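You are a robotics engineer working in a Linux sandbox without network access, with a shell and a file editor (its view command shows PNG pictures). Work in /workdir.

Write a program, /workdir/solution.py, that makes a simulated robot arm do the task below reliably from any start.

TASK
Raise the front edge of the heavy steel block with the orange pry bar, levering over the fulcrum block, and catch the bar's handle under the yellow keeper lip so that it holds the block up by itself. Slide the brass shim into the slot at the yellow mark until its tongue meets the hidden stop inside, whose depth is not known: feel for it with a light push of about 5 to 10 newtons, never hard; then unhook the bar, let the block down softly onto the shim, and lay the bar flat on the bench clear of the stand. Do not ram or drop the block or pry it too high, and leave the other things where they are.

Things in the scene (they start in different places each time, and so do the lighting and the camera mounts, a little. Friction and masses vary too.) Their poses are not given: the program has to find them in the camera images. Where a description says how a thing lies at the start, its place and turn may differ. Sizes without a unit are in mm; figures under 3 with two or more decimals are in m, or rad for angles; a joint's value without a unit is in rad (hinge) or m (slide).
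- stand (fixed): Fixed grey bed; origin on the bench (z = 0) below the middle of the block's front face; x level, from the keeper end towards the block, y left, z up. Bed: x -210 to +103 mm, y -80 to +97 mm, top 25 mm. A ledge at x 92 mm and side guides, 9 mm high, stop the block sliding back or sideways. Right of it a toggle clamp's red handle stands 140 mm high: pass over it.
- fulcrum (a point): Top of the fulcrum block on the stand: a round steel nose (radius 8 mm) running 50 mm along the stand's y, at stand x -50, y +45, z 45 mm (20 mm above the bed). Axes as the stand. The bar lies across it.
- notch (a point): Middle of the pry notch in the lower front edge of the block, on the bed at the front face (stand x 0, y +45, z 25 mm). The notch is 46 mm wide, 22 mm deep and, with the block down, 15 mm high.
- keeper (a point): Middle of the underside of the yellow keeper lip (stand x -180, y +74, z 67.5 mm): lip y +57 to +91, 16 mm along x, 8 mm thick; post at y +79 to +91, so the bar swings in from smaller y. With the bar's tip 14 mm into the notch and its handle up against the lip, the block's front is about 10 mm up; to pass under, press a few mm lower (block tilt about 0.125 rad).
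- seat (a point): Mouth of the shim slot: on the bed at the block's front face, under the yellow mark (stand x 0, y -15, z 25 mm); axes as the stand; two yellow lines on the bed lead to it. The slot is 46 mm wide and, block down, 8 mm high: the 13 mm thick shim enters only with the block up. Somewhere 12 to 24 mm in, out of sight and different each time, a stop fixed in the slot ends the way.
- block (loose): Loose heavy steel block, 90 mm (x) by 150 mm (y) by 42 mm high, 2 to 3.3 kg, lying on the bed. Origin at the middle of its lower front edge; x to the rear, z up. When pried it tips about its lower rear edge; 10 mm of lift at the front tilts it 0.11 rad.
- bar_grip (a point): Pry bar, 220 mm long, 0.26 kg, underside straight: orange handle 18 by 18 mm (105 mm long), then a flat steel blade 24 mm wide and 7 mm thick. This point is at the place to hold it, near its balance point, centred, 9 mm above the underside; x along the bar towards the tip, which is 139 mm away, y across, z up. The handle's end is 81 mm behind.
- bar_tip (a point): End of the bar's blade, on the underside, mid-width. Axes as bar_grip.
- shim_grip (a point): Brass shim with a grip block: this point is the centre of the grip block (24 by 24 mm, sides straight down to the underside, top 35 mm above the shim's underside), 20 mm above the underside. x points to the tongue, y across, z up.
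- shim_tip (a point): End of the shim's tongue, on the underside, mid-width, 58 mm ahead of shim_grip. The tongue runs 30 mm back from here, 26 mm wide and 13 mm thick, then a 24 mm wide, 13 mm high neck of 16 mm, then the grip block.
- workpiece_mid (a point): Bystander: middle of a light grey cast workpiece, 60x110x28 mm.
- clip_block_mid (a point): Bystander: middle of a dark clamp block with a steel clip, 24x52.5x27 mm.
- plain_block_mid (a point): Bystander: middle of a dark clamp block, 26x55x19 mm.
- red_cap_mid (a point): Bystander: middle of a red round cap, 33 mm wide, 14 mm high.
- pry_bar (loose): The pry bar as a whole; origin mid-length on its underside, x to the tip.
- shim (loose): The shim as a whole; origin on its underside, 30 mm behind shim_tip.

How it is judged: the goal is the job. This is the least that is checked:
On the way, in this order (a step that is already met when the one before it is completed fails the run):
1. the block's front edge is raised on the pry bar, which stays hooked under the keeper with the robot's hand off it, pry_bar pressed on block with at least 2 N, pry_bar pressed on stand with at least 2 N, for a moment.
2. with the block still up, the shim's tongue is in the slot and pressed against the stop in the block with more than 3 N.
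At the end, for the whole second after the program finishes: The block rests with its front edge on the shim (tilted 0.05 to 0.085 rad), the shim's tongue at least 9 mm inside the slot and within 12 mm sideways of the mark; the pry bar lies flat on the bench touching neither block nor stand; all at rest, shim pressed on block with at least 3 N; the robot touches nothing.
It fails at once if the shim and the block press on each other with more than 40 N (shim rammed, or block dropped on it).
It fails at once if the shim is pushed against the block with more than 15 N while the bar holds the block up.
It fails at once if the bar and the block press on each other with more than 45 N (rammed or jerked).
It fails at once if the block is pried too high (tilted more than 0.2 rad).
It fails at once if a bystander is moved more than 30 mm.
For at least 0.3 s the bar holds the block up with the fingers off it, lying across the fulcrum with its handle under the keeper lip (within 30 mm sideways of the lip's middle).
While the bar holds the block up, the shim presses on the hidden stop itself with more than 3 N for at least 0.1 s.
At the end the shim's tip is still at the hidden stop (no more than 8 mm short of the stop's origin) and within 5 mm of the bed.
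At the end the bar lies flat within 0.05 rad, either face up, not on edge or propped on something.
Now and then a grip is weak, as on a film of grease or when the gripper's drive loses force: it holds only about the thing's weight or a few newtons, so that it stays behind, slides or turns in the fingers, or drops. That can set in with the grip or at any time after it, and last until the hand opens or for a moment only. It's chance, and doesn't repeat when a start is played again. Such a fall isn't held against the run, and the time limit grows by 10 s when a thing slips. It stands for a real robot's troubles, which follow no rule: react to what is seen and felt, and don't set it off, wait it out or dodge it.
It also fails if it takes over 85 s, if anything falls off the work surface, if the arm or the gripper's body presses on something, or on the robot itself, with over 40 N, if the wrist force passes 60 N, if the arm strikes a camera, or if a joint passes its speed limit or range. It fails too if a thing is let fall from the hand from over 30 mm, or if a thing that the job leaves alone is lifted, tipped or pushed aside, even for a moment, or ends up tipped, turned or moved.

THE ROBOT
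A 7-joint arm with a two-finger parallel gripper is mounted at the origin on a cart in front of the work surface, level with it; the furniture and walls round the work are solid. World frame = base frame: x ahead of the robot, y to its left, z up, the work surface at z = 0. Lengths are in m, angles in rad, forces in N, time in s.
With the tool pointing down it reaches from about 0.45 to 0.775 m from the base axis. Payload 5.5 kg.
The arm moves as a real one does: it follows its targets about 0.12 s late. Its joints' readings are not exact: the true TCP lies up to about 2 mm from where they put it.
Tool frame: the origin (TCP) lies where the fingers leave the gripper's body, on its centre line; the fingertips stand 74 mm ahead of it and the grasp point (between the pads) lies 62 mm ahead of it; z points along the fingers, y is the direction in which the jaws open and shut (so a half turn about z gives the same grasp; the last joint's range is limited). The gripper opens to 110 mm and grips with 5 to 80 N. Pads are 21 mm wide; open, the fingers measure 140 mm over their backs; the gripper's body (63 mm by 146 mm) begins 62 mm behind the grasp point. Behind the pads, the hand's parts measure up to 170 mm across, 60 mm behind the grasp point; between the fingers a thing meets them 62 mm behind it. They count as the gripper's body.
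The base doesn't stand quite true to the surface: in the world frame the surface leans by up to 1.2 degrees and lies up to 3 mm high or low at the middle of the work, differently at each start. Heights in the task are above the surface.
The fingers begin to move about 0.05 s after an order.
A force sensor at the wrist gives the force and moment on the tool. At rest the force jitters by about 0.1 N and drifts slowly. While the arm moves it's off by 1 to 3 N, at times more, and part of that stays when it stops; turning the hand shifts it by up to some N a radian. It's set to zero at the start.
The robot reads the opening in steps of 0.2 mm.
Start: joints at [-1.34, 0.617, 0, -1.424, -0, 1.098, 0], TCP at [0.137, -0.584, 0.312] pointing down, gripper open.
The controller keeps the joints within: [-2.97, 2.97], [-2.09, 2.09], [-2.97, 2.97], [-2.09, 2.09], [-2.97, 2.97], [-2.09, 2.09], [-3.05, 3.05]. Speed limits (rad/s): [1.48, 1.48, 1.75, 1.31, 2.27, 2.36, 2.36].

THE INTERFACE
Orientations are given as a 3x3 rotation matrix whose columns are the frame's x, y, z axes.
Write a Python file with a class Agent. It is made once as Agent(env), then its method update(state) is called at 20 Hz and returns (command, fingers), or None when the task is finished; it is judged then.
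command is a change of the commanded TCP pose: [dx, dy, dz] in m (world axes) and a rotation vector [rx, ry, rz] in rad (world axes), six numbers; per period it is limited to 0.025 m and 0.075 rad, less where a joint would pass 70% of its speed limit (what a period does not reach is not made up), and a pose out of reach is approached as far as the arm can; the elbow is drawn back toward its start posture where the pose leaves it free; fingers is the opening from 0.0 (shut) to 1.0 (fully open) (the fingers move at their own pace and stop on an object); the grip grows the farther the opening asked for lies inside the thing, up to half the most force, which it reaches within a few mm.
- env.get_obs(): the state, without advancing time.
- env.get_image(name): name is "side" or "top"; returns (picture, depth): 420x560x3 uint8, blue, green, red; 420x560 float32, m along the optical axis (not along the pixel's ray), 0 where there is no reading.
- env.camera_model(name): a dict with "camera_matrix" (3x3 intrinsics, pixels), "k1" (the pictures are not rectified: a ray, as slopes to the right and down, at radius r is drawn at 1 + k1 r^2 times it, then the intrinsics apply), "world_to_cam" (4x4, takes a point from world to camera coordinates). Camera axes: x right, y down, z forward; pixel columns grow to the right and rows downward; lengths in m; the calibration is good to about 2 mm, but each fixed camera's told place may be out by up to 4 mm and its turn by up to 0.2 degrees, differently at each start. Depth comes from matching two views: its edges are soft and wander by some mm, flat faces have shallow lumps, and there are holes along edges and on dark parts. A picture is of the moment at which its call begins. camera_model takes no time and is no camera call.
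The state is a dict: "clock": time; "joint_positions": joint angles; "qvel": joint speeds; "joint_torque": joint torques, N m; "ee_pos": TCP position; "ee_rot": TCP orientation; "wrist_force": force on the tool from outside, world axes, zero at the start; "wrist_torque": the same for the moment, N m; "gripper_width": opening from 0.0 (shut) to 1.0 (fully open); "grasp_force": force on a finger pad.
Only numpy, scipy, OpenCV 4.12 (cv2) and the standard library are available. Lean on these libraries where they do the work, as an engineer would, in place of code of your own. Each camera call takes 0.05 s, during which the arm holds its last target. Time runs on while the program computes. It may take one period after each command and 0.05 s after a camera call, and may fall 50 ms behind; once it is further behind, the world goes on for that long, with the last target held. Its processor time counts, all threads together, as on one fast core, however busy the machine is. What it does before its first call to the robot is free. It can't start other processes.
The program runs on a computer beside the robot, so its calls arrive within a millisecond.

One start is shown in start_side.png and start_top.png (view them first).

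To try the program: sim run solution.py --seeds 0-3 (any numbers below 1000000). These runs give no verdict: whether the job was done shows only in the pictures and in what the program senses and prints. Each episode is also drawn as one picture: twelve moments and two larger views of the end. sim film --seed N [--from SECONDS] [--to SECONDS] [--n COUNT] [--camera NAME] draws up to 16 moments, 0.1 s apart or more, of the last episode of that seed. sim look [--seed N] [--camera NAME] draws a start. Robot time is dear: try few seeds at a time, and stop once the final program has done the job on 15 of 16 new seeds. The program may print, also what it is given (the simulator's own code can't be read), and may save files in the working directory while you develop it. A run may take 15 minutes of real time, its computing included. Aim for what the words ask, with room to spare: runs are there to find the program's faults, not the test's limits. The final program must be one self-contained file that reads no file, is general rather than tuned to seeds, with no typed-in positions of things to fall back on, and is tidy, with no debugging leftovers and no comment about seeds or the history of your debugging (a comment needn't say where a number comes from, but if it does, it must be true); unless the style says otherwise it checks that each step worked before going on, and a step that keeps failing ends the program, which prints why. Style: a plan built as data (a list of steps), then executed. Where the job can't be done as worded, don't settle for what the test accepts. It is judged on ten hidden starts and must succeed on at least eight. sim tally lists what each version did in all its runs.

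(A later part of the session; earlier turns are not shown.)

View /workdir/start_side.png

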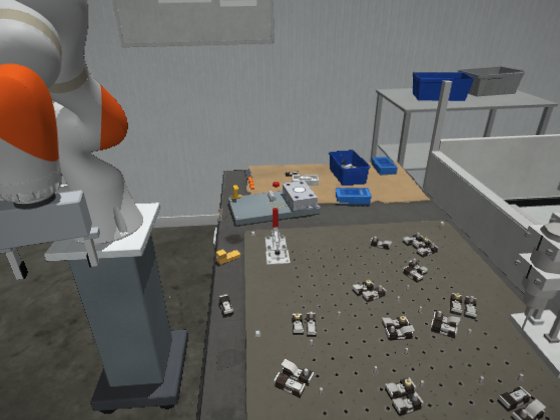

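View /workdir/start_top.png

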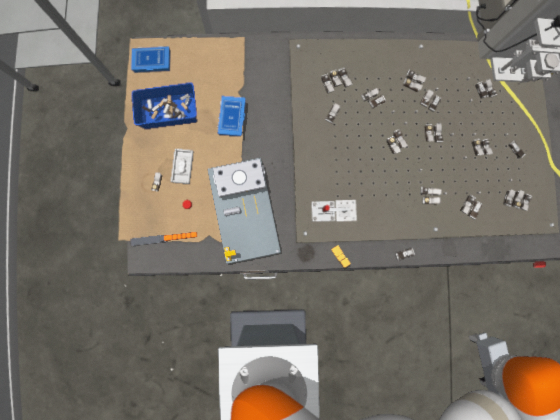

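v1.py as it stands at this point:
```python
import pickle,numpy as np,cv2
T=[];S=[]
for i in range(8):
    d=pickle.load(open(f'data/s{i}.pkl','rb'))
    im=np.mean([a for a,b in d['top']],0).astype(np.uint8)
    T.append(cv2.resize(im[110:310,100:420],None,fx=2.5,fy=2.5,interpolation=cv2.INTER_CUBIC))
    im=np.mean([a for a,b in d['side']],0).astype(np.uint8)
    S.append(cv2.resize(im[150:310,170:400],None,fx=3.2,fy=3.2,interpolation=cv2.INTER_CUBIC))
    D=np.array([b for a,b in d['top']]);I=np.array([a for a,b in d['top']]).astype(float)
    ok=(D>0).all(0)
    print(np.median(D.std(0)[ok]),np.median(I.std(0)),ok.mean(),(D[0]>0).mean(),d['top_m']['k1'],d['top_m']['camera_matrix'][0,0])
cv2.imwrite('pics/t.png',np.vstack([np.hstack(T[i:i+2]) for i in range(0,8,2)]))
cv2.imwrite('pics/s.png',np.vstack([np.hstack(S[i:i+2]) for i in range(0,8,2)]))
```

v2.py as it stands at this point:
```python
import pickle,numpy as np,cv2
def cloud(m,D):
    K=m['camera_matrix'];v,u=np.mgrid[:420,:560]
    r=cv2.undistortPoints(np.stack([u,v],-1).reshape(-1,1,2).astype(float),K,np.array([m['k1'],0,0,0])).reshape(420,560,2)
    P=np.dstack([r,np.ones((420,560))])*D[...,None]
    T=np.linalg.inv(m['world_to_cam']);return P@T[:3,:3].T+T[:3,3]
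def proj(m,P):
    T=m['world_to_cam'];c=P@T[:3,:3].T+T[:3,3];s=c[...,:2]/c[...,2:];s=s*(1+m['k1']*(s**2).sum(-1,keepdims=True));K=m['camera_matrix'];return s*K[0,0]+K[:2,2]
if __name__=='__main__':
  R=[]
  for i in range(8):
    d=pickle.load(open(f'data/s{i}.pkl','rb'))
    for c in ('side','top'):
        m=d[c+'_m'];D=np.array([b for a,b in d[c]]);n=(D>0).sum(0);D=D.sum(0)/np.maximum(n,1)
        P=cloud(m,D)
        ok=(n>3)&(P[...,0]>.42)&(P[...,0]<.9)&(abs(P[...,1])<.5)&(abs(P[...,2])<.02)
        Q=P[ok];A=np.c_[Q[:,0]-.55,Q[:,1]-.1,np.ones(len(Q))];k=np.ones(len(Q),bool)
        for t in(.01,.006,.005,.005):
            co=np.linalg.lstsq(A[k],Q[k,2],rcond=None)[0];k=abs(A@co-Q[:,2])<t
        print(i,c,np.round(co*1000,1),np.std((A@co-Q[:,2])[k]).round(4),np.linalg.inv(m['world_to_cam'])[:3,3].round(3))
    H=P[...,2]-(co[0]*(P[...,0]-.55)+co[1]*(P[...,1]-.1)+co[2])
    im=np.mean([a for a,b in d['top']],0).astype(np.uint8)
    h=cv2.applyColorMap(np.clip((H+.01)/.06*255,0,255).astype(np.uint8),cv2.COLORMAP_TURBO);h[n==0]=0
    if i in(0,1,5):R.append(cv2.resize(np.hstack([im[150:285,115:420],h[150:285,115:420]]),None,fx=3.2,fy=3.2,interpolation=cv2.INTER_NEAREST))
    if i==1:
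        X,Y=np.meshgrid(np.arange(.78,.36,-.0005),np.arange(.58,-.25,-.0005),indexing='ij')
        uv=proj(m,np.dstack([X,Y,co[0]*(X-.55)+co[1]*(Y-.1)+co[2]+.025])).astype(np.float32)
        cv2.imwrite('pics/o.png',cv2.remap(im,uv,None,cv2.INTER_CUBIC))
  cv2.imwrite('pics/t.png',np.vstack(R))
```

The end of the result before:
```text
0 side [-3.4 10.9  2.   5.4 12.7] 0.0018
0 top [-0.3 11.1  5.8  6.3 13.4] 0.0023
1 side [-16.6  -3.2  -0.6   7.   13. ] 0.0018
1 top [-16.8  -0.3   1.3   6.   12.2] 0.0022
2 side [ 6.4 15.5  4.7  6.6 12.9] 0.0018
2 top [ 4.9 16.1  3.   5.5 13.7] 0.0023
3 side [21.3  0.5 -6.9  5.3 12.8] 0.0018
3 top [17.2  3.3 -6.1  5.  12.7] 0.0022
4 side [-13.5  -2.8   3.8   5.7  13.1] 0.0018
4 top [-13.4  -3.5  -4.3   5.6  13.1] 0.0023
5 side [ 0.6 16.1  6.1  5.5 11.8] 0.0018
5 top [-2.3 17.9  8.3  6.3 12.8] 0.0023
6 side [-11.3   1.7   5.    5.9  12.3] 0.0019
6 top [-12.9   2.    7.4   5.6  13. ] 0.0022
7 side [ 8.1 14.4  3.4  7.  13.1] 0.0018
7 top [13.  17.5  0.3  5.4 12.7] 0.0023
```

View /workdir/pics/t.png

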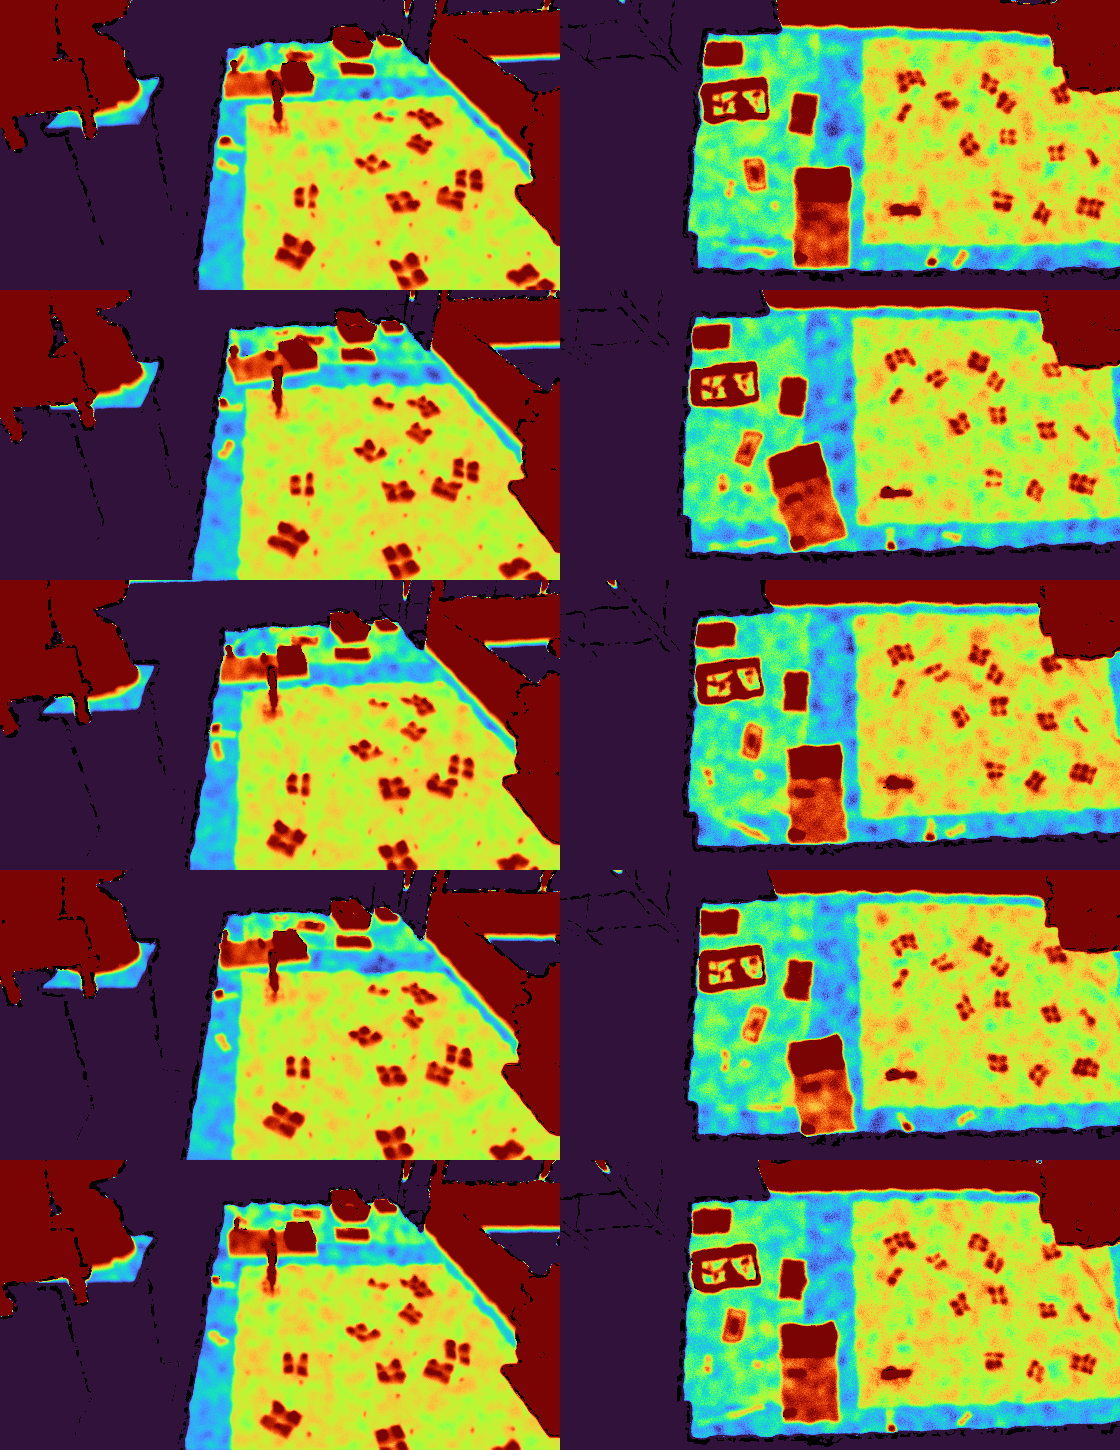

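```bash
cd /workdir; mkdir -p parts; cat > parts/a_vision.py <<'E'
"""Pry up a steel block, hook the bar, set a shim under the block and put the bar away."""
from collections import deque, namedtuple
from itertools import product

import cv2
import numpy as np
from scipy import ndimage
from scipy.optimize import least_squares
from scipy.spatial.transform import Rotation

MM = 1e-3
DT = 0.05

# Stand frame.
BED_X, BED_Y, BED_Z = (-210 * MM, 103 * MM), (-80 * MM, 97 * MM), 25 * MM


def box(xs, ys, zs):
    """Corners of a box whose limits are given in mm."""
    return np.array(list(product(xs, ys, zs))) * MM


# Coloured parts, in the frames of the stand, bar_grip and shim_grip.
KEEPER_SHAPE = [box((-188, -172), (57, 91), (67.5, 75.5)), box((-188, -172), (79, 91), (25, 67.5))]
HANDLE_SHAPE = [box((-81, 24), (-9, 9), (-9, 9))]
SHIM_SHAPE = [box((-12, 12), (-12, 12), (-20, 15)), box((-12, 58), (-12.5, 12.5), (-20, -7))]


class StepFailed(Exception):
    """A step's check was not met."""


def pose(xyz=(0, 0, 0), yaw=0.0, pitch=0.0, roll=0.0):
    """4x4 pose; a positive pitch dips the x axis."""
    T = np.eye(4)
    T[:3, :3] = Rotation.from_euler("ZYX", [yaw, pitch, roll]).as_matrix()
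    T[:3, 3] = xyz
    return T


def apply(T, points):
    return np.asarray(points) @ T[:3, :3].T + T[:3, 3]


def yaw_of(T):
    return np.arctan2(T[1, 0], T[0, 0])


def pitch_of(T):
    return -np.arcsin(T[2, 0])


def wrap(angle):
    return (angle + np.pi) % (2 * np.pi) - np.pi


inv = np.linalg.inv


class View:
    """Averaged pictures of one camera, with projections to and from a chosen frame."""

    def __init__(self, env, name, frames):
        shots = [env.get_image(name) for _ in range(frames)]
        depths = np.array([depth for _, depth in shots])
        readings = (depths > 0).sum(0)
        self.depth = np.where(readings > 0, depths.sum(0) / np.maximum(readings, 1), np.nan)
        self.image = np.mean([image for image, _ in shots], axis=0, dtype=np.float32)
        self.hsv = cv2.cvtColor(self.image / 255, cv2.COLOR_BGR2HSV)
        model = env.camera_model(name)
        self.K, self.k1 = np.array(model["camera_matrix"]), model["k1"]
        self.to_cam = np.array(model["world_to_cam"])

    def in_frame(self, frame):
        self.to_cam = self.to_cam @ frame
        return self

    def project(self, points):
        cam = apply(self.to_cam, points)
        slopes = cam[..., :2] / cam[..., 2:]
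        slopes = slopes * (1 + self.k1 * (slopes ** 2).sum(-1, keepdims=True))
        return slopes * np.diag(self.K)[:2] + self.K[:2, 2]

    def points(self, rows, cols):
        """The 3D points measured at the given pixels (NaN where there is no reading)."""
        pixels = np.stack([cols, rows], -1).astype(float).reshape(-1, 1, 2)
        slopes = cv2.undistortPoints(pixels, self.K, np.array([self.k1, 0, 0, 0]))[:, 0]
        rays = np.c_[slopes, np.ones(len(slopes))].reshape(*np.shape(rows), 3)
        return apply(inv(self.to_cam), rays * self.depth[rows, cols][..., None])

    def cloud(self, stride):
        return self.points(*np.mgrid[:self.depth.shape[0]:stride, :self.depth.shape[1]:stride])

    def sample(self, channel, points):
        """A picture channel, interpolated where the 3D points are drawn."""
        pixels = self.project(points)
        return ndimage.map_coordinates(channel, [pixels[..., 1], pixels[..., 0]], order=1)

    def surface_at(self, points):
        """The measured 3D points at the pixels where the given points are drawn."""
        limit = np.array(self.depth.shape[::-1]) - 1
        pixels = np.clip(np.rint(self.project(points)).astype(int), 0, limit)
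        return self.points(pixels[..., 1], pixels[..., 0])

    def blobs(self, hues, min_area):
        """Masks of the vivid patches whose hue lies in a range (degrees)."""
        hue, saturation, value = cv2.split(self.hsv)
        mask = (hue > hues[0]) & (hue < hues[1]) & (saturation > 0.48) & (value > 0.45)
        count, labels, stats, _ = cv2.connectedComponentsWithStats(mask.astype(np.uint8))
        return [labels == i for i in range(1, count) if stats[i, cv2.CC_STAT_AREA] >= min_area]
E
cat > off.py <<'E'
import pickle
class Env:
    def __init__(s,i): s.d=pickle.load(open(f'data/s{i}.pkl','rb')) if not isinstance(i,dict) else i;s.n=0
    def get_image(s,c): s.n+=1;return s.d[c][s.n%len(s.d[c])]
    def camera_model(s,c): return s.d[c+'_m']
E
cat > v4.py <<'E'
exec(open('parts/a_vision.py').read());from off import Env
np.set_printoptions(suppress=True,precision=2,linewidth=200)
for i in range(8):
  for c in('top','side'):
    v=View(Env(i),c,3)
    for m in v.blobs((10,70),25):
        P=np.nanmedian(v.points(*np.nonzero(m)),0)
        if P[0]>.35 and P[0]<.9 and abs(P[1])<.6:print(i,c,m.sum(),P,np.percentile(v.hsv[m],[10,50,90],axis=0).T.ravel(),np.median(v.image[m],0))
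    print('  card',[round(float(v.sample(v.hsv[...,k],np.array([[.53,.3,0]]))[0]),2) for k in range(3)])
E
python3 v4.py
```

```text
0 top 175 [ 0.45 -0.32  0.01] [41.53 50.47 51.81  0.52  0.54  0.57  0.85  0.96  0.96] [111.33 223.   244.  ]
0 top 202 [0.46 0.23 0.02] [22.66 33.21 41.24  0.64  0.73  0.75  0.75  0.96  0.97] [ 66.67 166.83 246.  ]
0 top 80 [0.44 0.1  0.06] [51.64 58.59 59.19  0.56  0.76  0.89  0.96  0.97  0.97] [ 59.5 242.5 247. ]
  card [33.53, 0.36, 0.84]
0 side 147 [0.45 0.14 0.03] [21.53 39.32 43.85  0.56  0.78  0.81  0.55  0.7   0.94] [ 45.   110.   179.33]
0 side 47 [ 0.42 -0.3   0.02] [39.99 41.73 42.95  0.55  0.59  0.61  0.62  0.86  0.9 ] [ 90.   179.   218.67]
0 side 160 [ 0.45 -0.33  0.01] [39.4  40.8  42.9   0.59  0.6   0.62  0.46  0.76  0.89] [ 80.67 154.5  192.83]
  card [34.49, 0.37, 0.66]
1 top 183 [ 0.43 -0.2   0.02] [35.56 42.9  44.57  0.56  0.6   0.61  0.74  0.94  0.95] [ 96.33 199.67 240.33]
1 top 205 [0.43 0.22 0.02] [22.53 30.35 35.96  0.59  0.81  0.84  0.68  0.95  0.97] [ 45.33 145.67 243.  ]
1 top 91 [0.43 0.1  0.06] [45.83 56.71 58.41  0.53  0.77  0.93  0.88  0.96  0.97] [ 55. 236. 246.]
  card [33.73, 0.38, 0.84]
1 side 142 [0.44 0.11 0.03] [21.34 39.65 45.27  0.59  0.78  0.81  0.58  0.74  0.94] [ 45.17 121.5  189.17]
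1 side 42 [ 0.42 -0.2   0.03] [33.81 35.12 35.85  0.58  0.64  0.65  0.58  0.73  0.81] [ 72.83 139.83 187.17]
1 side 152 [ 0.44 -0.22  0.01] [33.31 34.26 35.79  0.61  0.65  0.66  0.51  0.6   0.82] [ 61.   109.83 151.83]
  card [33.1, 0.41, 0.67]
2 top 174 [ 0.44 -0.32  0.01] [37.78 51.01 52.21  0.53  0.56  0.58  0.82  0.96  0.97] [108.33 225.5  246.  ]
2 top 205 [0.44 0.25 0.02] [22.13 33.47 40.04  0.61  0.76  0.83  0.72  0.96  0.97] [ 57.33 161.33 244.67]
2 top 79 [0.44 0.11 0.06] [44.64 51.77 55.88  0.53  0.82  0.9   0.85  0.96  0.96] [ 43.33 220.33 245.  ]
  card [33.97, 0.36, 0.86]
2 side 133 [0.43 0.19 0.03] [20.91 35.55 42.22  0.61  0.78  0.82  0.52  0.65  0.93] [ 41.33 110.33 164.67]
2 side 59 [ 0.41 -0.31  0.02] [37.44 43.52 47.6   0.51  0.56  0.61  0.55  0.93  0.97] [ 98.67 200.   238.  ]
2 side 195 [ 0.44 -0.34  0.01] [37.39 38.3  48.09  0.54  0.61  0.64  0.53  0.75  0.97] [ 72. 150. 192.]
  card [34.7, 0.36, 0.71]
3 top 193 [0.49 0.21 0.01] [22.76 32.24 39.55  0.59  0.71  0.75  0.81  0.96  0.97] [ 71. 161. 246.]
3 top 171 [ 0.44 -0.24  0.  ] [39.95 50.3  52.46  0.52  0.54  0.57  0.88  0.96  0.96] [112.   223.67 245.  ]
3 top 74 [0.41 0.07 0.04] [42.16 54.57 57.06  0.52  0.79  0.87  0.87  0.97  0.97] [ 50.67 230.83 247.  ]
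  card [32.33, 0.34, 0.84]
3 side 69 [0.49 0.21 0.  ] [19.1  22.03 25.76  0.53  0.79  0.81  0.56  0.86  0.96] [ 49.67 110.33 220.  ]
3 side 40 [ 0.42 -0.24  0.02] [37.93 39.25 39.85  0.55  0.62  0.63  0.61  0.8   0.84] [ 80.67 160.17 203.83]
3 side 72 [ 0.45 -0.23  0.  ] [38.01 39.19 39.65  0.58  0.62  0.63  0.64  0.81  0.83] [ 80.   162.   205.33]
  card [33.55, 0.39, 0.68]
4 top 197 [0.47 0.25 0.01] [25.6  37.4  44.78  0.63  0.72  0.77  0.78  0.95  0.96] [ 66.33 175.33 242.67]
4 top 74 [0.46 0.12 0.04] [54.02 59.65 60.    0.56  0.8   0.87  0.93  0.96  0.96] [ 50.   244.   245.33]
4 top 159 [ 0.43 -0.2   0.01] [50.14 57.56 58.53  0.49  0.51  0.55  0.9   0.96  0.96] [121.33 241.   246.  ]
  card [33.36, 0.35, 0.83]
4 side 123 [0.47 0.2  0.03] [19.94 24.88 46.46  0.56  0.72  0.78  0.47  0.64  0.91] [ 48.67 105.   163.67]
4 side 40 [ 0.41 -0.19  0.03] [38.42 39.73 40.43  0.55  0.63  0.63  0.63  0.78  0.85] [ 79.67 156.5  197.67]
4 side 86 [ 0.45 -0.21  0.01] [37.95 39.74 40.71  0.53  0.63  0.64  0.58  0.79  0.85] [ 75.83 158.67 201.33]
  card [33.08, 0.37, 0.62]
5 top 185 [0.48 0.23 0.02] [23.5  36.39 42.72  0.62  0.73  0.76  0.78  0.96  0.96] [ 65.67 171.   244.  ]
5 top 77 [0.45 0.12 0.07] [52.8  59.81 60.    0.55  0.77  0.87  0.93  0.96  0.96] [ 57. 245. 245.]
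  card [31.79, 0.33, 0.81]
5 side 129 [0.46 0.16 0.03] [21.04 39.86 52.57  0.61  0.77  0.81  0.49  0.79  0.97] [ 50.33 128.33 202.33]
5 side 171 [ 0.43 -0.18  0.01] [36.57 41.21 50.87  0.54  0.58  0.67  0.47  0.88  0.98] [ 92.   182.   223.67]
  card [33.47, 0.37, 0.76]
6 top 181 [0.49 0.23 0.02] [26.45 35.8  40.75  0.6   0.7   0.73  0.73  0.92  0.95] [ 70.   165.   235.33]
6 top 73 [0.44 0.09 0.06] [48.44 58.59 59.34  0.54  0.71  0.76  0.84  0.93  0.95] [ 67.67 233.   237.67]
6 top 161 [ 0.43 -0.18  0.02] [45.18 51.47 53.68  0.5   0.52  0.54  0.84  0.94  0.95] [113. 220. 239.]
  card [30.42, 0.35, 0.74]
6 side 68 [0.49 0.24 0.02] [21.13 24.29 26.53  0.59  0.8   0.82  0.55  0.75  0.89] [ 42.   106.5  190.67]
6 side 65 [0.44 0.11 0.05] [42.24 43.09 46.17  0.57  0.76  0.79  0.5   0.62  0.84] [ 47.   127.   158.67]
6 side 36 [ 0.41 -0.16  0.02] [39.23 40.73 41.3   0.55  0.62  0.62  0.55  0.72  0.78] [ 73.83 149.17 183.5 ]
6 side 81 [ 0.45 -0.17  0.02] [38.81 40.45 41.35  0.57  0.62  0.63  0.48  0.74  0.82] [ 72.   150.33 188.  ]
  card [32.18, 0.38, 0.63]
7 top 177 [ 0.44 -0.26  0.  ] [47.58 55.82 57.85  0.5   0.52  0.56  0.77  0.95  0.95] [115.67 232.67 241.67]
7 top 89 [0.45 0.13 0.06] [47.31 55.17 57.34  0.53  0.78  0.92  0.78  0.94  0.95] [ 49.   225.67 239.  ]
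7 top 198 [0.44 0.27 0.02] [24.72 33.49 38.55  0.64  0.76  0.79  0.7   0.92  0.95] [ 55.67 155.   235.33]
  card [31.03, 0.36, 0.74]
7 side 83 [0.44 0.16 0.03] [28.08 43.88 52.18  0.58  0.73  0.76  0.48  0.81  0.99] [ 61. 142. 207.]
7 side 45 [ 0.41 -0.25  0.02] [41.16 49.78 53.24  0.49  0.49  0.56  0.58  0.96  0.99] [114.67 222.   245.  ]
7 side 115 [ 0.43 -0.27  0.01] [40.26 41.12 53.12  0.49  0.61  0.63  0.47  0.51  0.99] [ 49.67 103.67 129.33]
  card [36.17, 0.35, 0.82]
```

```bash
cd /workdir; python3 - <<'E'
s=open('parts/a_vision.py').read()
s=s[:s.index("    def blobs(")]
s+='''    def vivid(self):
        """Mask of the orange, brass and yellow pixels; glare makes brass pale but yellower."""
        hue, saturation, value = cv2.split(self.hsv)
        least = np.interp(hue, [38, 50], [0.48, 0.35])
        return (hue > 12) & (hue < 70) & (saturation > least) & (value > 0.4)


def surface_slope(view):
    """(dz/dx, dz/dy) of the work surface, from its largest grey flat."""
    points = view.cloud(4)[view.hsv[::4, ::4, 1] < 0.28]
    points = points[(np.abs(points[:, 2]) < 0.045) & (points[:, 0] > 0.3)]
    terms = np.c_[points[:, :2], np.ones(len(points))]
    plane = np.array([0, 0, np.median(points[:, 2])])
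    for scale in (4 * MM, 2 * MM):
        plane = least_squares(lambda p: terms @ p - points[:, 2], plane, lambda p: terms.copy(),
                              loss="arctan", f_scale=scale * 1.5).x
    return plane[:2]


def rough_stand(view):
    """Planar pose of the stand, from matching its relief against a height map."""
    cell, half = 5 * MM, 170
    points = view.cloud(1).reshape(-1, 3)
    points = points[(np.abs(points[:, :2]).max(1) < (half - 1) * cell) & (points[:, 2] > -0.03)]
    index = np.rint(points[:, :2] / cell).astype(int) + half
    heights = np.zeros((2 * half, 2 * half), np.float32)
    heights[index[:, 1], index[:, 0]] = np.minimum(points[:, 2], 0.15)
    x, y = np.meshgrid(np.arange(-0.23, 0.125, cell), np.arange(-0.1, 0.12, cell))
    relief = np.zeros(x.shape, np.float32)
    relief[(x > BED_X[0]) & (x < BED_X[1]) & (y > BED_Y[0]) & (y < BED_Y[1])] = BED_Z
    relief[(x > 0) & (x < BLOCK_LENGTH) & (np.abs(y) < BLOCK_WIDTH / 2)] = BLOCK_TOP
    matches = []
    for yaw in np.radians(np.arange(-90, 91, 4)):
        turn = cv2.getRotationMatrix2D((half, half), np.degrees(yaw), 1)
        turned = cv2.warpAffine(heights, turn, heights.shape)
        error, _, at, _ = cv2.minMaxLoc(cv2.matchTemplate(turned, relief, cv2.TM_SQDIFF))
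        origin = (np.array(at) - half) * cell - (x[0, 0], y[0, 0])
        matches.append((np.sqrt(error / relief.size), pose(yaw=yaw) @ pose((*origin, 0))))
    error, stand = min(matches, key=lambda match: match[0])
    if error > 18 * MM:
        raise StepFailed("the stand is not in view")
    return stand


def fit_bed_outline(view, stand):
    """Refine the stand's pose on the bed's edges, where the blue channel falls off."""
    xs, ys = np.linspace(-0.145, -0.01, 30), np.linspace(-0.06, 0.04, 25)
    edges = ([((x, BED_Y[1], BED_Z), (0, 1, 0)) for x in np.linspace(-0.145, 0.095, 45)]
             + [((x, BED_Y[0], BED_Z), (0, -1, 0)) for x in np.linspace(-0.195, -0.01, 35)]
             + [((BED_X[0], y, BED_Z), (-1, 0, 0)) for y in np.linspace(-0.065, 0.045, 30)])
    points, normals = np.array(edges, float).transpose(1, 0, 2)
    for reach in (14 * MM, 6 * MM):
        steps = np.arange(-reach, reach, 0.25 * MM)
        lines = apply(stand, points[:, None] + steps[:, None] * normals[:, None])
        slope = ndimage.gaussian_filter1d(view.sample(view.image[..., 0], lines), 6, order=1)
        offsets = steps[slope.argmin(1)]
        terms = np.c_[normals[:, :2], np.cross(points, normals)[:, 2]]
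        fit = least_squares(lambda p: terms @ p - offsets, np.zeros(3), loss="soft_l1", f_scale=MM)
        stand = stand @ pose((*fit.x[:2], 0), yaw=fit.x[2])
    if np.median(np.abs(fit.fun)) > 2 * MM:
        raise StepFailed("the bed's outline does not fit the picture")
    return stand


def find_stand(view):
    """Pose of the stand in the view's frame, which must be level with the bench."""
    stand = rough_stand(view)
    free_bed = list(product(np.arange(-0.19, -0.08, 0.004), np.arange(-0.06, 0.035, 0.004), [BED_Z]))
    stand[2, 3] = np.nanmedian(view.surface_at(apply(stand, free_bed))[:, 2]) - BED_Z
    return fit_bed_outline(view, stand)


def outline_distance(view, shape, T, pixels):
    """Signed distance of pixels from the outline of a union of boxes at pose T."""
    distances = []
    for corners in shape:
        hull = cv2.convexHull(view.project(apply(T, corners)).astype(np.float32))[:, 0].astype(float)
        sides = np.roll(hull, -1, 0) - hull
        normals = sides[:, ::-1] * (1, -1) / np.linalg.norm(sides, axis=1, keepdims=True)
        distances.append((pixels @ normals.T - (hull * normals).sum(1)).max(1))
    return np.min(distances, 0)


def outline(mask):
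    """Midpoints between the pixels inside a mask and their neighbours outside it."""
    return np.vstack([np.argwhere(np.diff(mask, axis=0))[:, ::-1] + (0, 0.5),
                      np.argwhere(np.diff(mask, axis=1))[:, ::-1] + (0.5, 0)])


def fit_shape(view, shape, guess, pixels):
    """Slide and turn a shape on the level until its outline meets the pixels: (error, pose)."""
    def moved(p):
        T = pose(yaw=p[2] / 50) @ guess
        T[:3, 3] = guess[:3, 3] + (p[0] * MM, p[1] * MM, 0)
        return T

    fit = least_squares(lambda p: outline_distance(view, shape, moved(p - 100), pixels), np.full(3, 100.0),
                        diff_step=1e-3, loss="soft_l1", max_nfev=12)
    return np.sqrt(np.mean(fit.fun ** 2)), moved(fit.x - 100)


def find_lying(view, shape, height):
    count, labels = cv2.connectedComponents(view.vivid().astype(np.uint8))
    fits = []
    corners = np.vstack(shape)
    middle = (corners[:, 0].max() + corners[:, 0].min()) / 2
    for i in range(1, count):
        mask = labels == i
        if not 110 < mask.sum() < 320: continue
        P = view.points(*np.nonzero(mask)); P = P[~np.isnan(P[:, 0])]
        if len(P) < 20 or abs(np.median(P[:, 2])) > .08: continue
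        c = P.mean(0); a = np.linalg.svd(P[:, :2] - c[:2], full_matrices=False)[2][0]
        for s in (1, -1):
            g = pose((c[0], c[1], height), yaw=np.arctan2(s * a[1], s * a[0])) @ pose((-middle, 0, 0))
            fits.append(fit_shape(view, shape, g, outline(mask)))
    return sorted(fits, key=lambda f: f[0])
'''
s=s.replace("    xs, ys = np.linspace(-0.145, -0.01, 30), np.linspace(-0.06, 0.04, 25)\n","")
s=s.replace("25 * MM\n\n\ndef box","25 * MM\nBLOCK_LENGTH, BLOCK_WIDTH, BLOCK_TOP = 90 * MM, 150 * MM, 67 * MM\n\n\ndef box")
open('parts/a_vision.py','w').write(s)
E
cat > v5.py <<'E'
exec(open('parts/a_vision.py').read());from off import Env
import time
np.set_printoptions(suppress=True,precision=1,linewidth=200)
R=[]
for i in range(8):
    t=time.process_time()
    e=Env(i);v=View(e,'top',4);sv=View(e,'side',2)
    a,b=surface_slope(v),surface_slope(sv);s=(a+b)/2
    level=pose(pitch=-s[0],roll=s[1]);t1=time.process_time()
    st=find_stand(v.in_frame(level));v.in_frame(st);W=level@st;sv.in_frame(W);t2=time.process_time()
    print(i,a*1e3,b*1e3,W[:3,3]*1e3,round(yaw_of(W),3))
    for sh,h in((HANDLE_SHAPE,.009),(SHIM_SHAPE,.02)):
        print('   ',[(round(float(f),2),T[:2,3]*1e3,round(float(yaw_of(T)),2)) for f,T in find_lying(v,sh,h)[:3]])
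    print(t1-t,t2-t1,time.process_time()-t2)
    X,Y=np.meshgrid(np.arange(.12,-.23,-.0005),np.arange(.11,-.1,-.0005),indexing='ij')
    row=[]
    for z in(.025,.067):
        im=cv2.remap(v.image,v.project(np.dstack([X,Y,X*0+z])).astype(np.float32),None,cv2.INTER_CUBIC).clip(0,255).astype(np.uint8)
        def rect(x0,x1,y0,y1):cv2.rectangle(im,(int((110-y0)*2),int((120-x0)*2)),(int((110-y1)*2),int((120-x1)*2)),(0,0,255),1)
        if z<.03:rect(-210,103,-80,97)
        else: rect(0,90,-75,75);rect(-188,-172,57,91)
        row.append(im)
    R.append(np.vstack(row))
cv2.imwrite('pics/t.png',np.hstack(R[:4]));cv2.imwrite('pics/o.png',cv2.resize(np.hstack(np.split(np.mean(R,0).astype(np.uint8),2)),None,fx=2,fy=2))
E
python3 v5.py
```

View /workdir/pics/t.png

View /workdir/pics/o.png

```text
0 [-0.5  9.9] [-3.8  9.6] [621.   24.6   5.2] -0.004
    [(0.29, array([-161.4,  232.3]), 1.44), (0.29, array([-168.6,  175.8]), -1.7), (0.98, array([-129.9, -358.9]), -0.23)]
    [(0.55, array([-153.1, -352.5]), 2.96), (0.55, array([-197. , -341.9]), -0.28), (2.49, array([-163.7,  224.1]), -1.63)]
0.055252261000000025 0.21399305300000004 0.08398884299999998
1 [-16.8  -0.1] [-15.9  -3.9] [625.1  71.8  -0.3] 0.277
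    [(0.36, array([-141.2,  219.8]), 1.4), (0.36, array([-151.1,  163.7]), -1.74), (1.15, array([-304., -195.]), 2.87)]
    [(0.27, array([-237.2, -212.7]), 2.9), (0.37, array([-280.9, -200.5]), -0.3), (2.57, array([-143.2,  212.9]), -1.71)]
0.04685164399999997 0.19642477499999988 0.058639676000000085
2 [ 4.9 15.7] [ 5.8 15.6] [618.2  35.6   1.7] 0.021
    [(0.29, array([-186.2,  191. ]), -2.07), (0.29, array([-159. ,  241.1]), 1.07), (0.98, array([-233.7, -352.7]), 3.02)]
    [(0.46, array([-210.7, -354.9]), -0.15), (0.52, array([-165.5, -359.6]), 3.08), (2.53, array([-163.3,  235.8]), -2.0)]
0.03773739799999998 0.19585414999999995 0.0553319710000002
3 [17.6  2.1] [20.7 -0.1] [605.2  27.9  -7.6] 0.171
    [(0.33, array([-91. , 169.5]), -1.74), (0.33, array([-81.4, 225.7]), 1.4), (0.98, array([-169.6, -225.6]), 0.32)]
    [(0.43, array([-191.3, -231.8]), -2.79), (0.44, array([-233.4, -246.2]), 0.3), (2.55, array([-83.1, 218.5]), -1.74)]
0.0301327440000001 0.18495909899999985 0.053689392999999974
4 [-13.6  -4.1] [-12.5  -2.8] [644.2  46.   -4.4] 0.016
    [(0.26, array([-172.3,  238.6]), 1.8), (0.26, array([-159.1,  183.2]), -1.34), (0.89, array([-264.2, -243. ]), 3.09)]
    [(0.37, array([-242.3, -243.2]), -0.08), (0.41, array([-197. , -245.8]), 3.11), (2.38, array([-169. ,  231.5]), -1.42)]
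0.031085720999999733 0.17885906299999998 0.0543206930000002
5 [-1.  16.4] [ 0.6 16.1] [641.6  58.5   9. ] 0.07
    [(0.3, array([-143.9,  206.4]), 1.24), (0.3, array([-162.5,  152.5]), -1.9), (1.21, array([-264. , -232.1]), -2.82)]
    [(0.32, array([-242.5, -224.6]), 0.3), (0.33, array([-199.6, -210.5]), -2.81), (2.41, array([-147.2,  202. ]), -1.82)]
0.03462002799999997 0.18797505999999986 0.05751180600000039
Traceback (most recent call last):
  File "/workdir/v5.py", line 10, in <module>
    st=find_stand(v.in_frame(level));v.in_frame(st);W=level@st;sv.in_frame(W);t2=time.process_time()
  File "<string>", line 171, in find_stand
  File "<string>", line 146, in rough_stand
StepFailed: the stand is not in view
```

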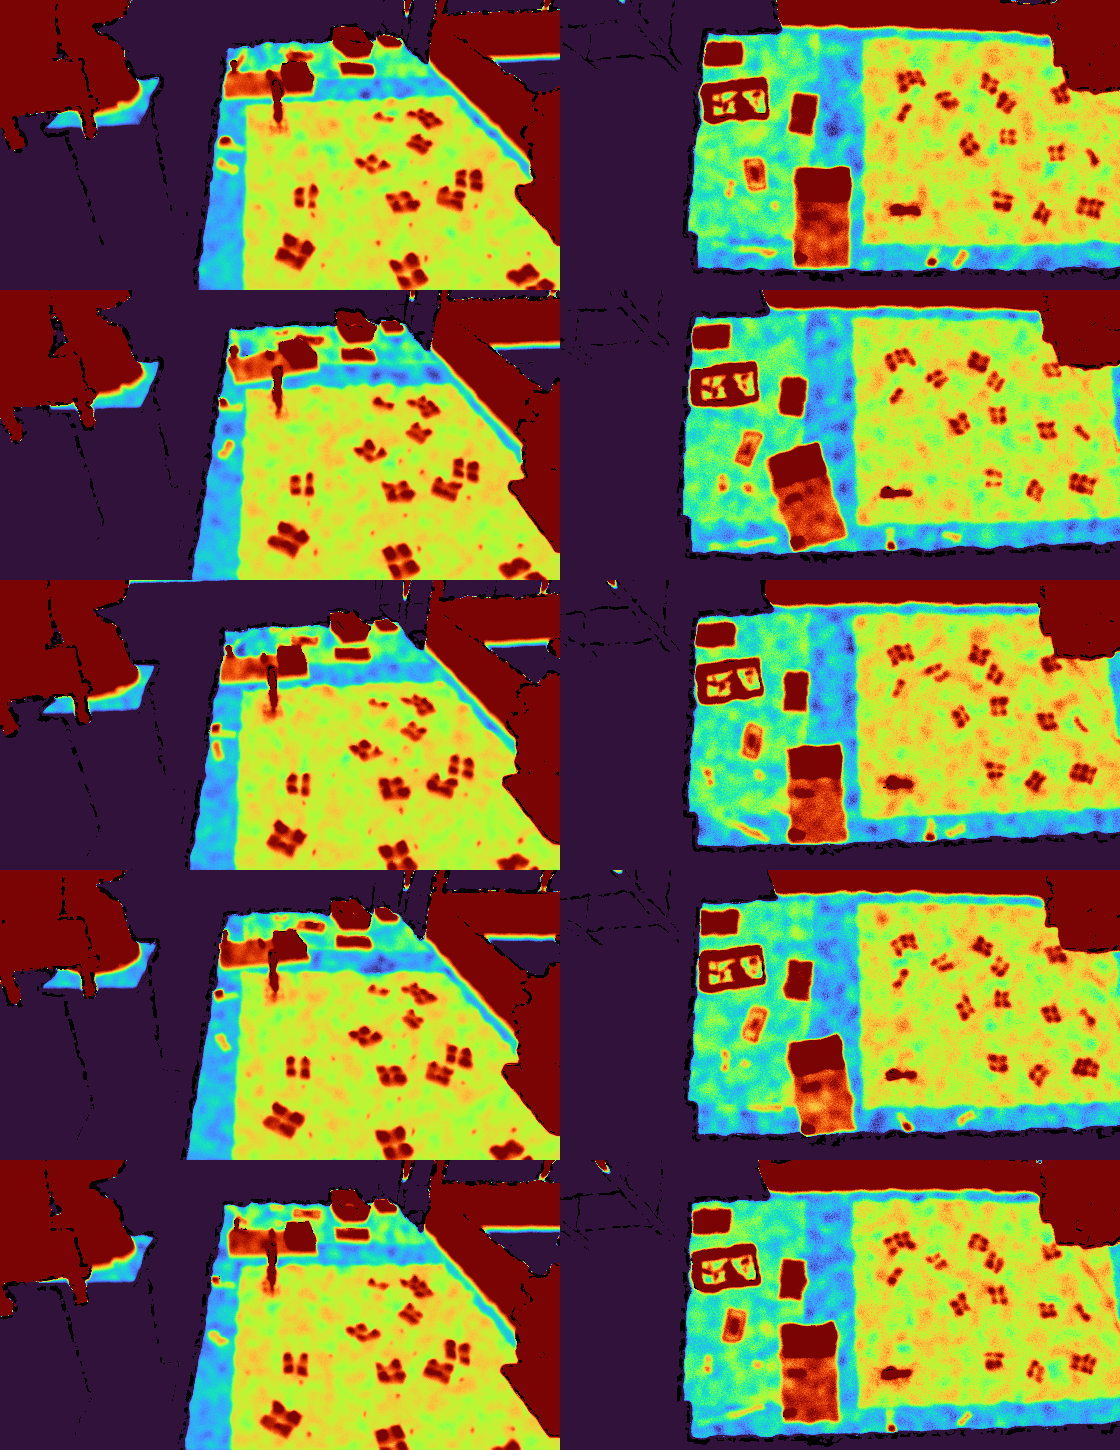

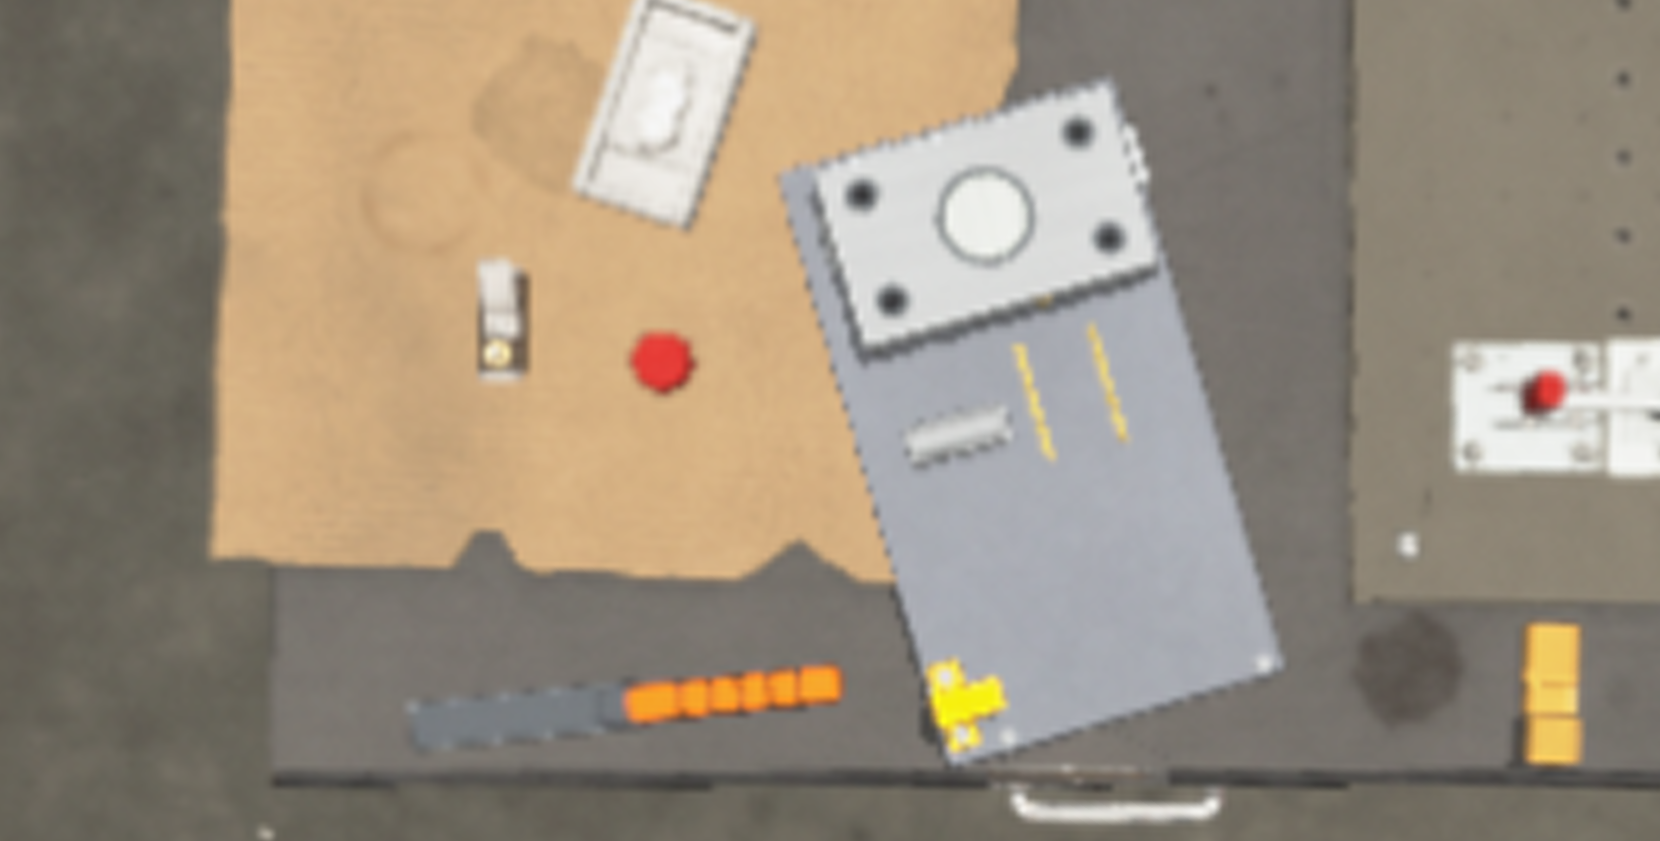

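```bash
cd /workdir; python3 - <<'E'
s=open('parts/a_vision.py').read()
s=s.replace("error, _, at, _ = cv2.minMaxLoc(cv2.matchTemplate(turned, relief, cv2.TM_SQDIFF))","_, score, _, at = cv2.minMaxLoc(cv2.matchTemplate(turned, relief, cv2.TM_CCOEFF_NORMED))")
s=s.replace("np.sqrt(error / relief.size)","score").replace("error, stand = min(matches","score, stand = max(matches").replace("if error > 18 * MM:","print(np.round([m[0]*100 for m in matches]))\n    if score < 0.6:")
s=s.replace("> -0.03)]","> -0.04)]")
open('parts/a_vision.py','w').write(s)
E
sed -i 's/level=pose(pitch/level=pose((.6,0,0),pitch/' v5.py; python3 v5.py
```

```text
[ 61.  78. 100.  99. 100. 100. 100.  72. 100. 100. 100. 100. 100. 100. 100.  71.  95.  76.  81.  82.  86.  89.  93.  93.  89.  85.  83.  94.  77.  80. 100.  70.  67.  65.  61.  59. 100. 100. 100.
  86. 100. 100. 100. 100. 100. 100.]
Traceback (most recent call last):
  File "/workdir/v5.py", line 10, in <module>
    st=find_stand(v.in_frame(level));v.in_frame(st);W=level@st;sv.in_frame(W);t2=time.process_time()
  File "<string>", line 175, in find_stand
  File "<string>", line 166, in fit_bed_outline
StepFailed: the bed's outline does not fit the picture
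```

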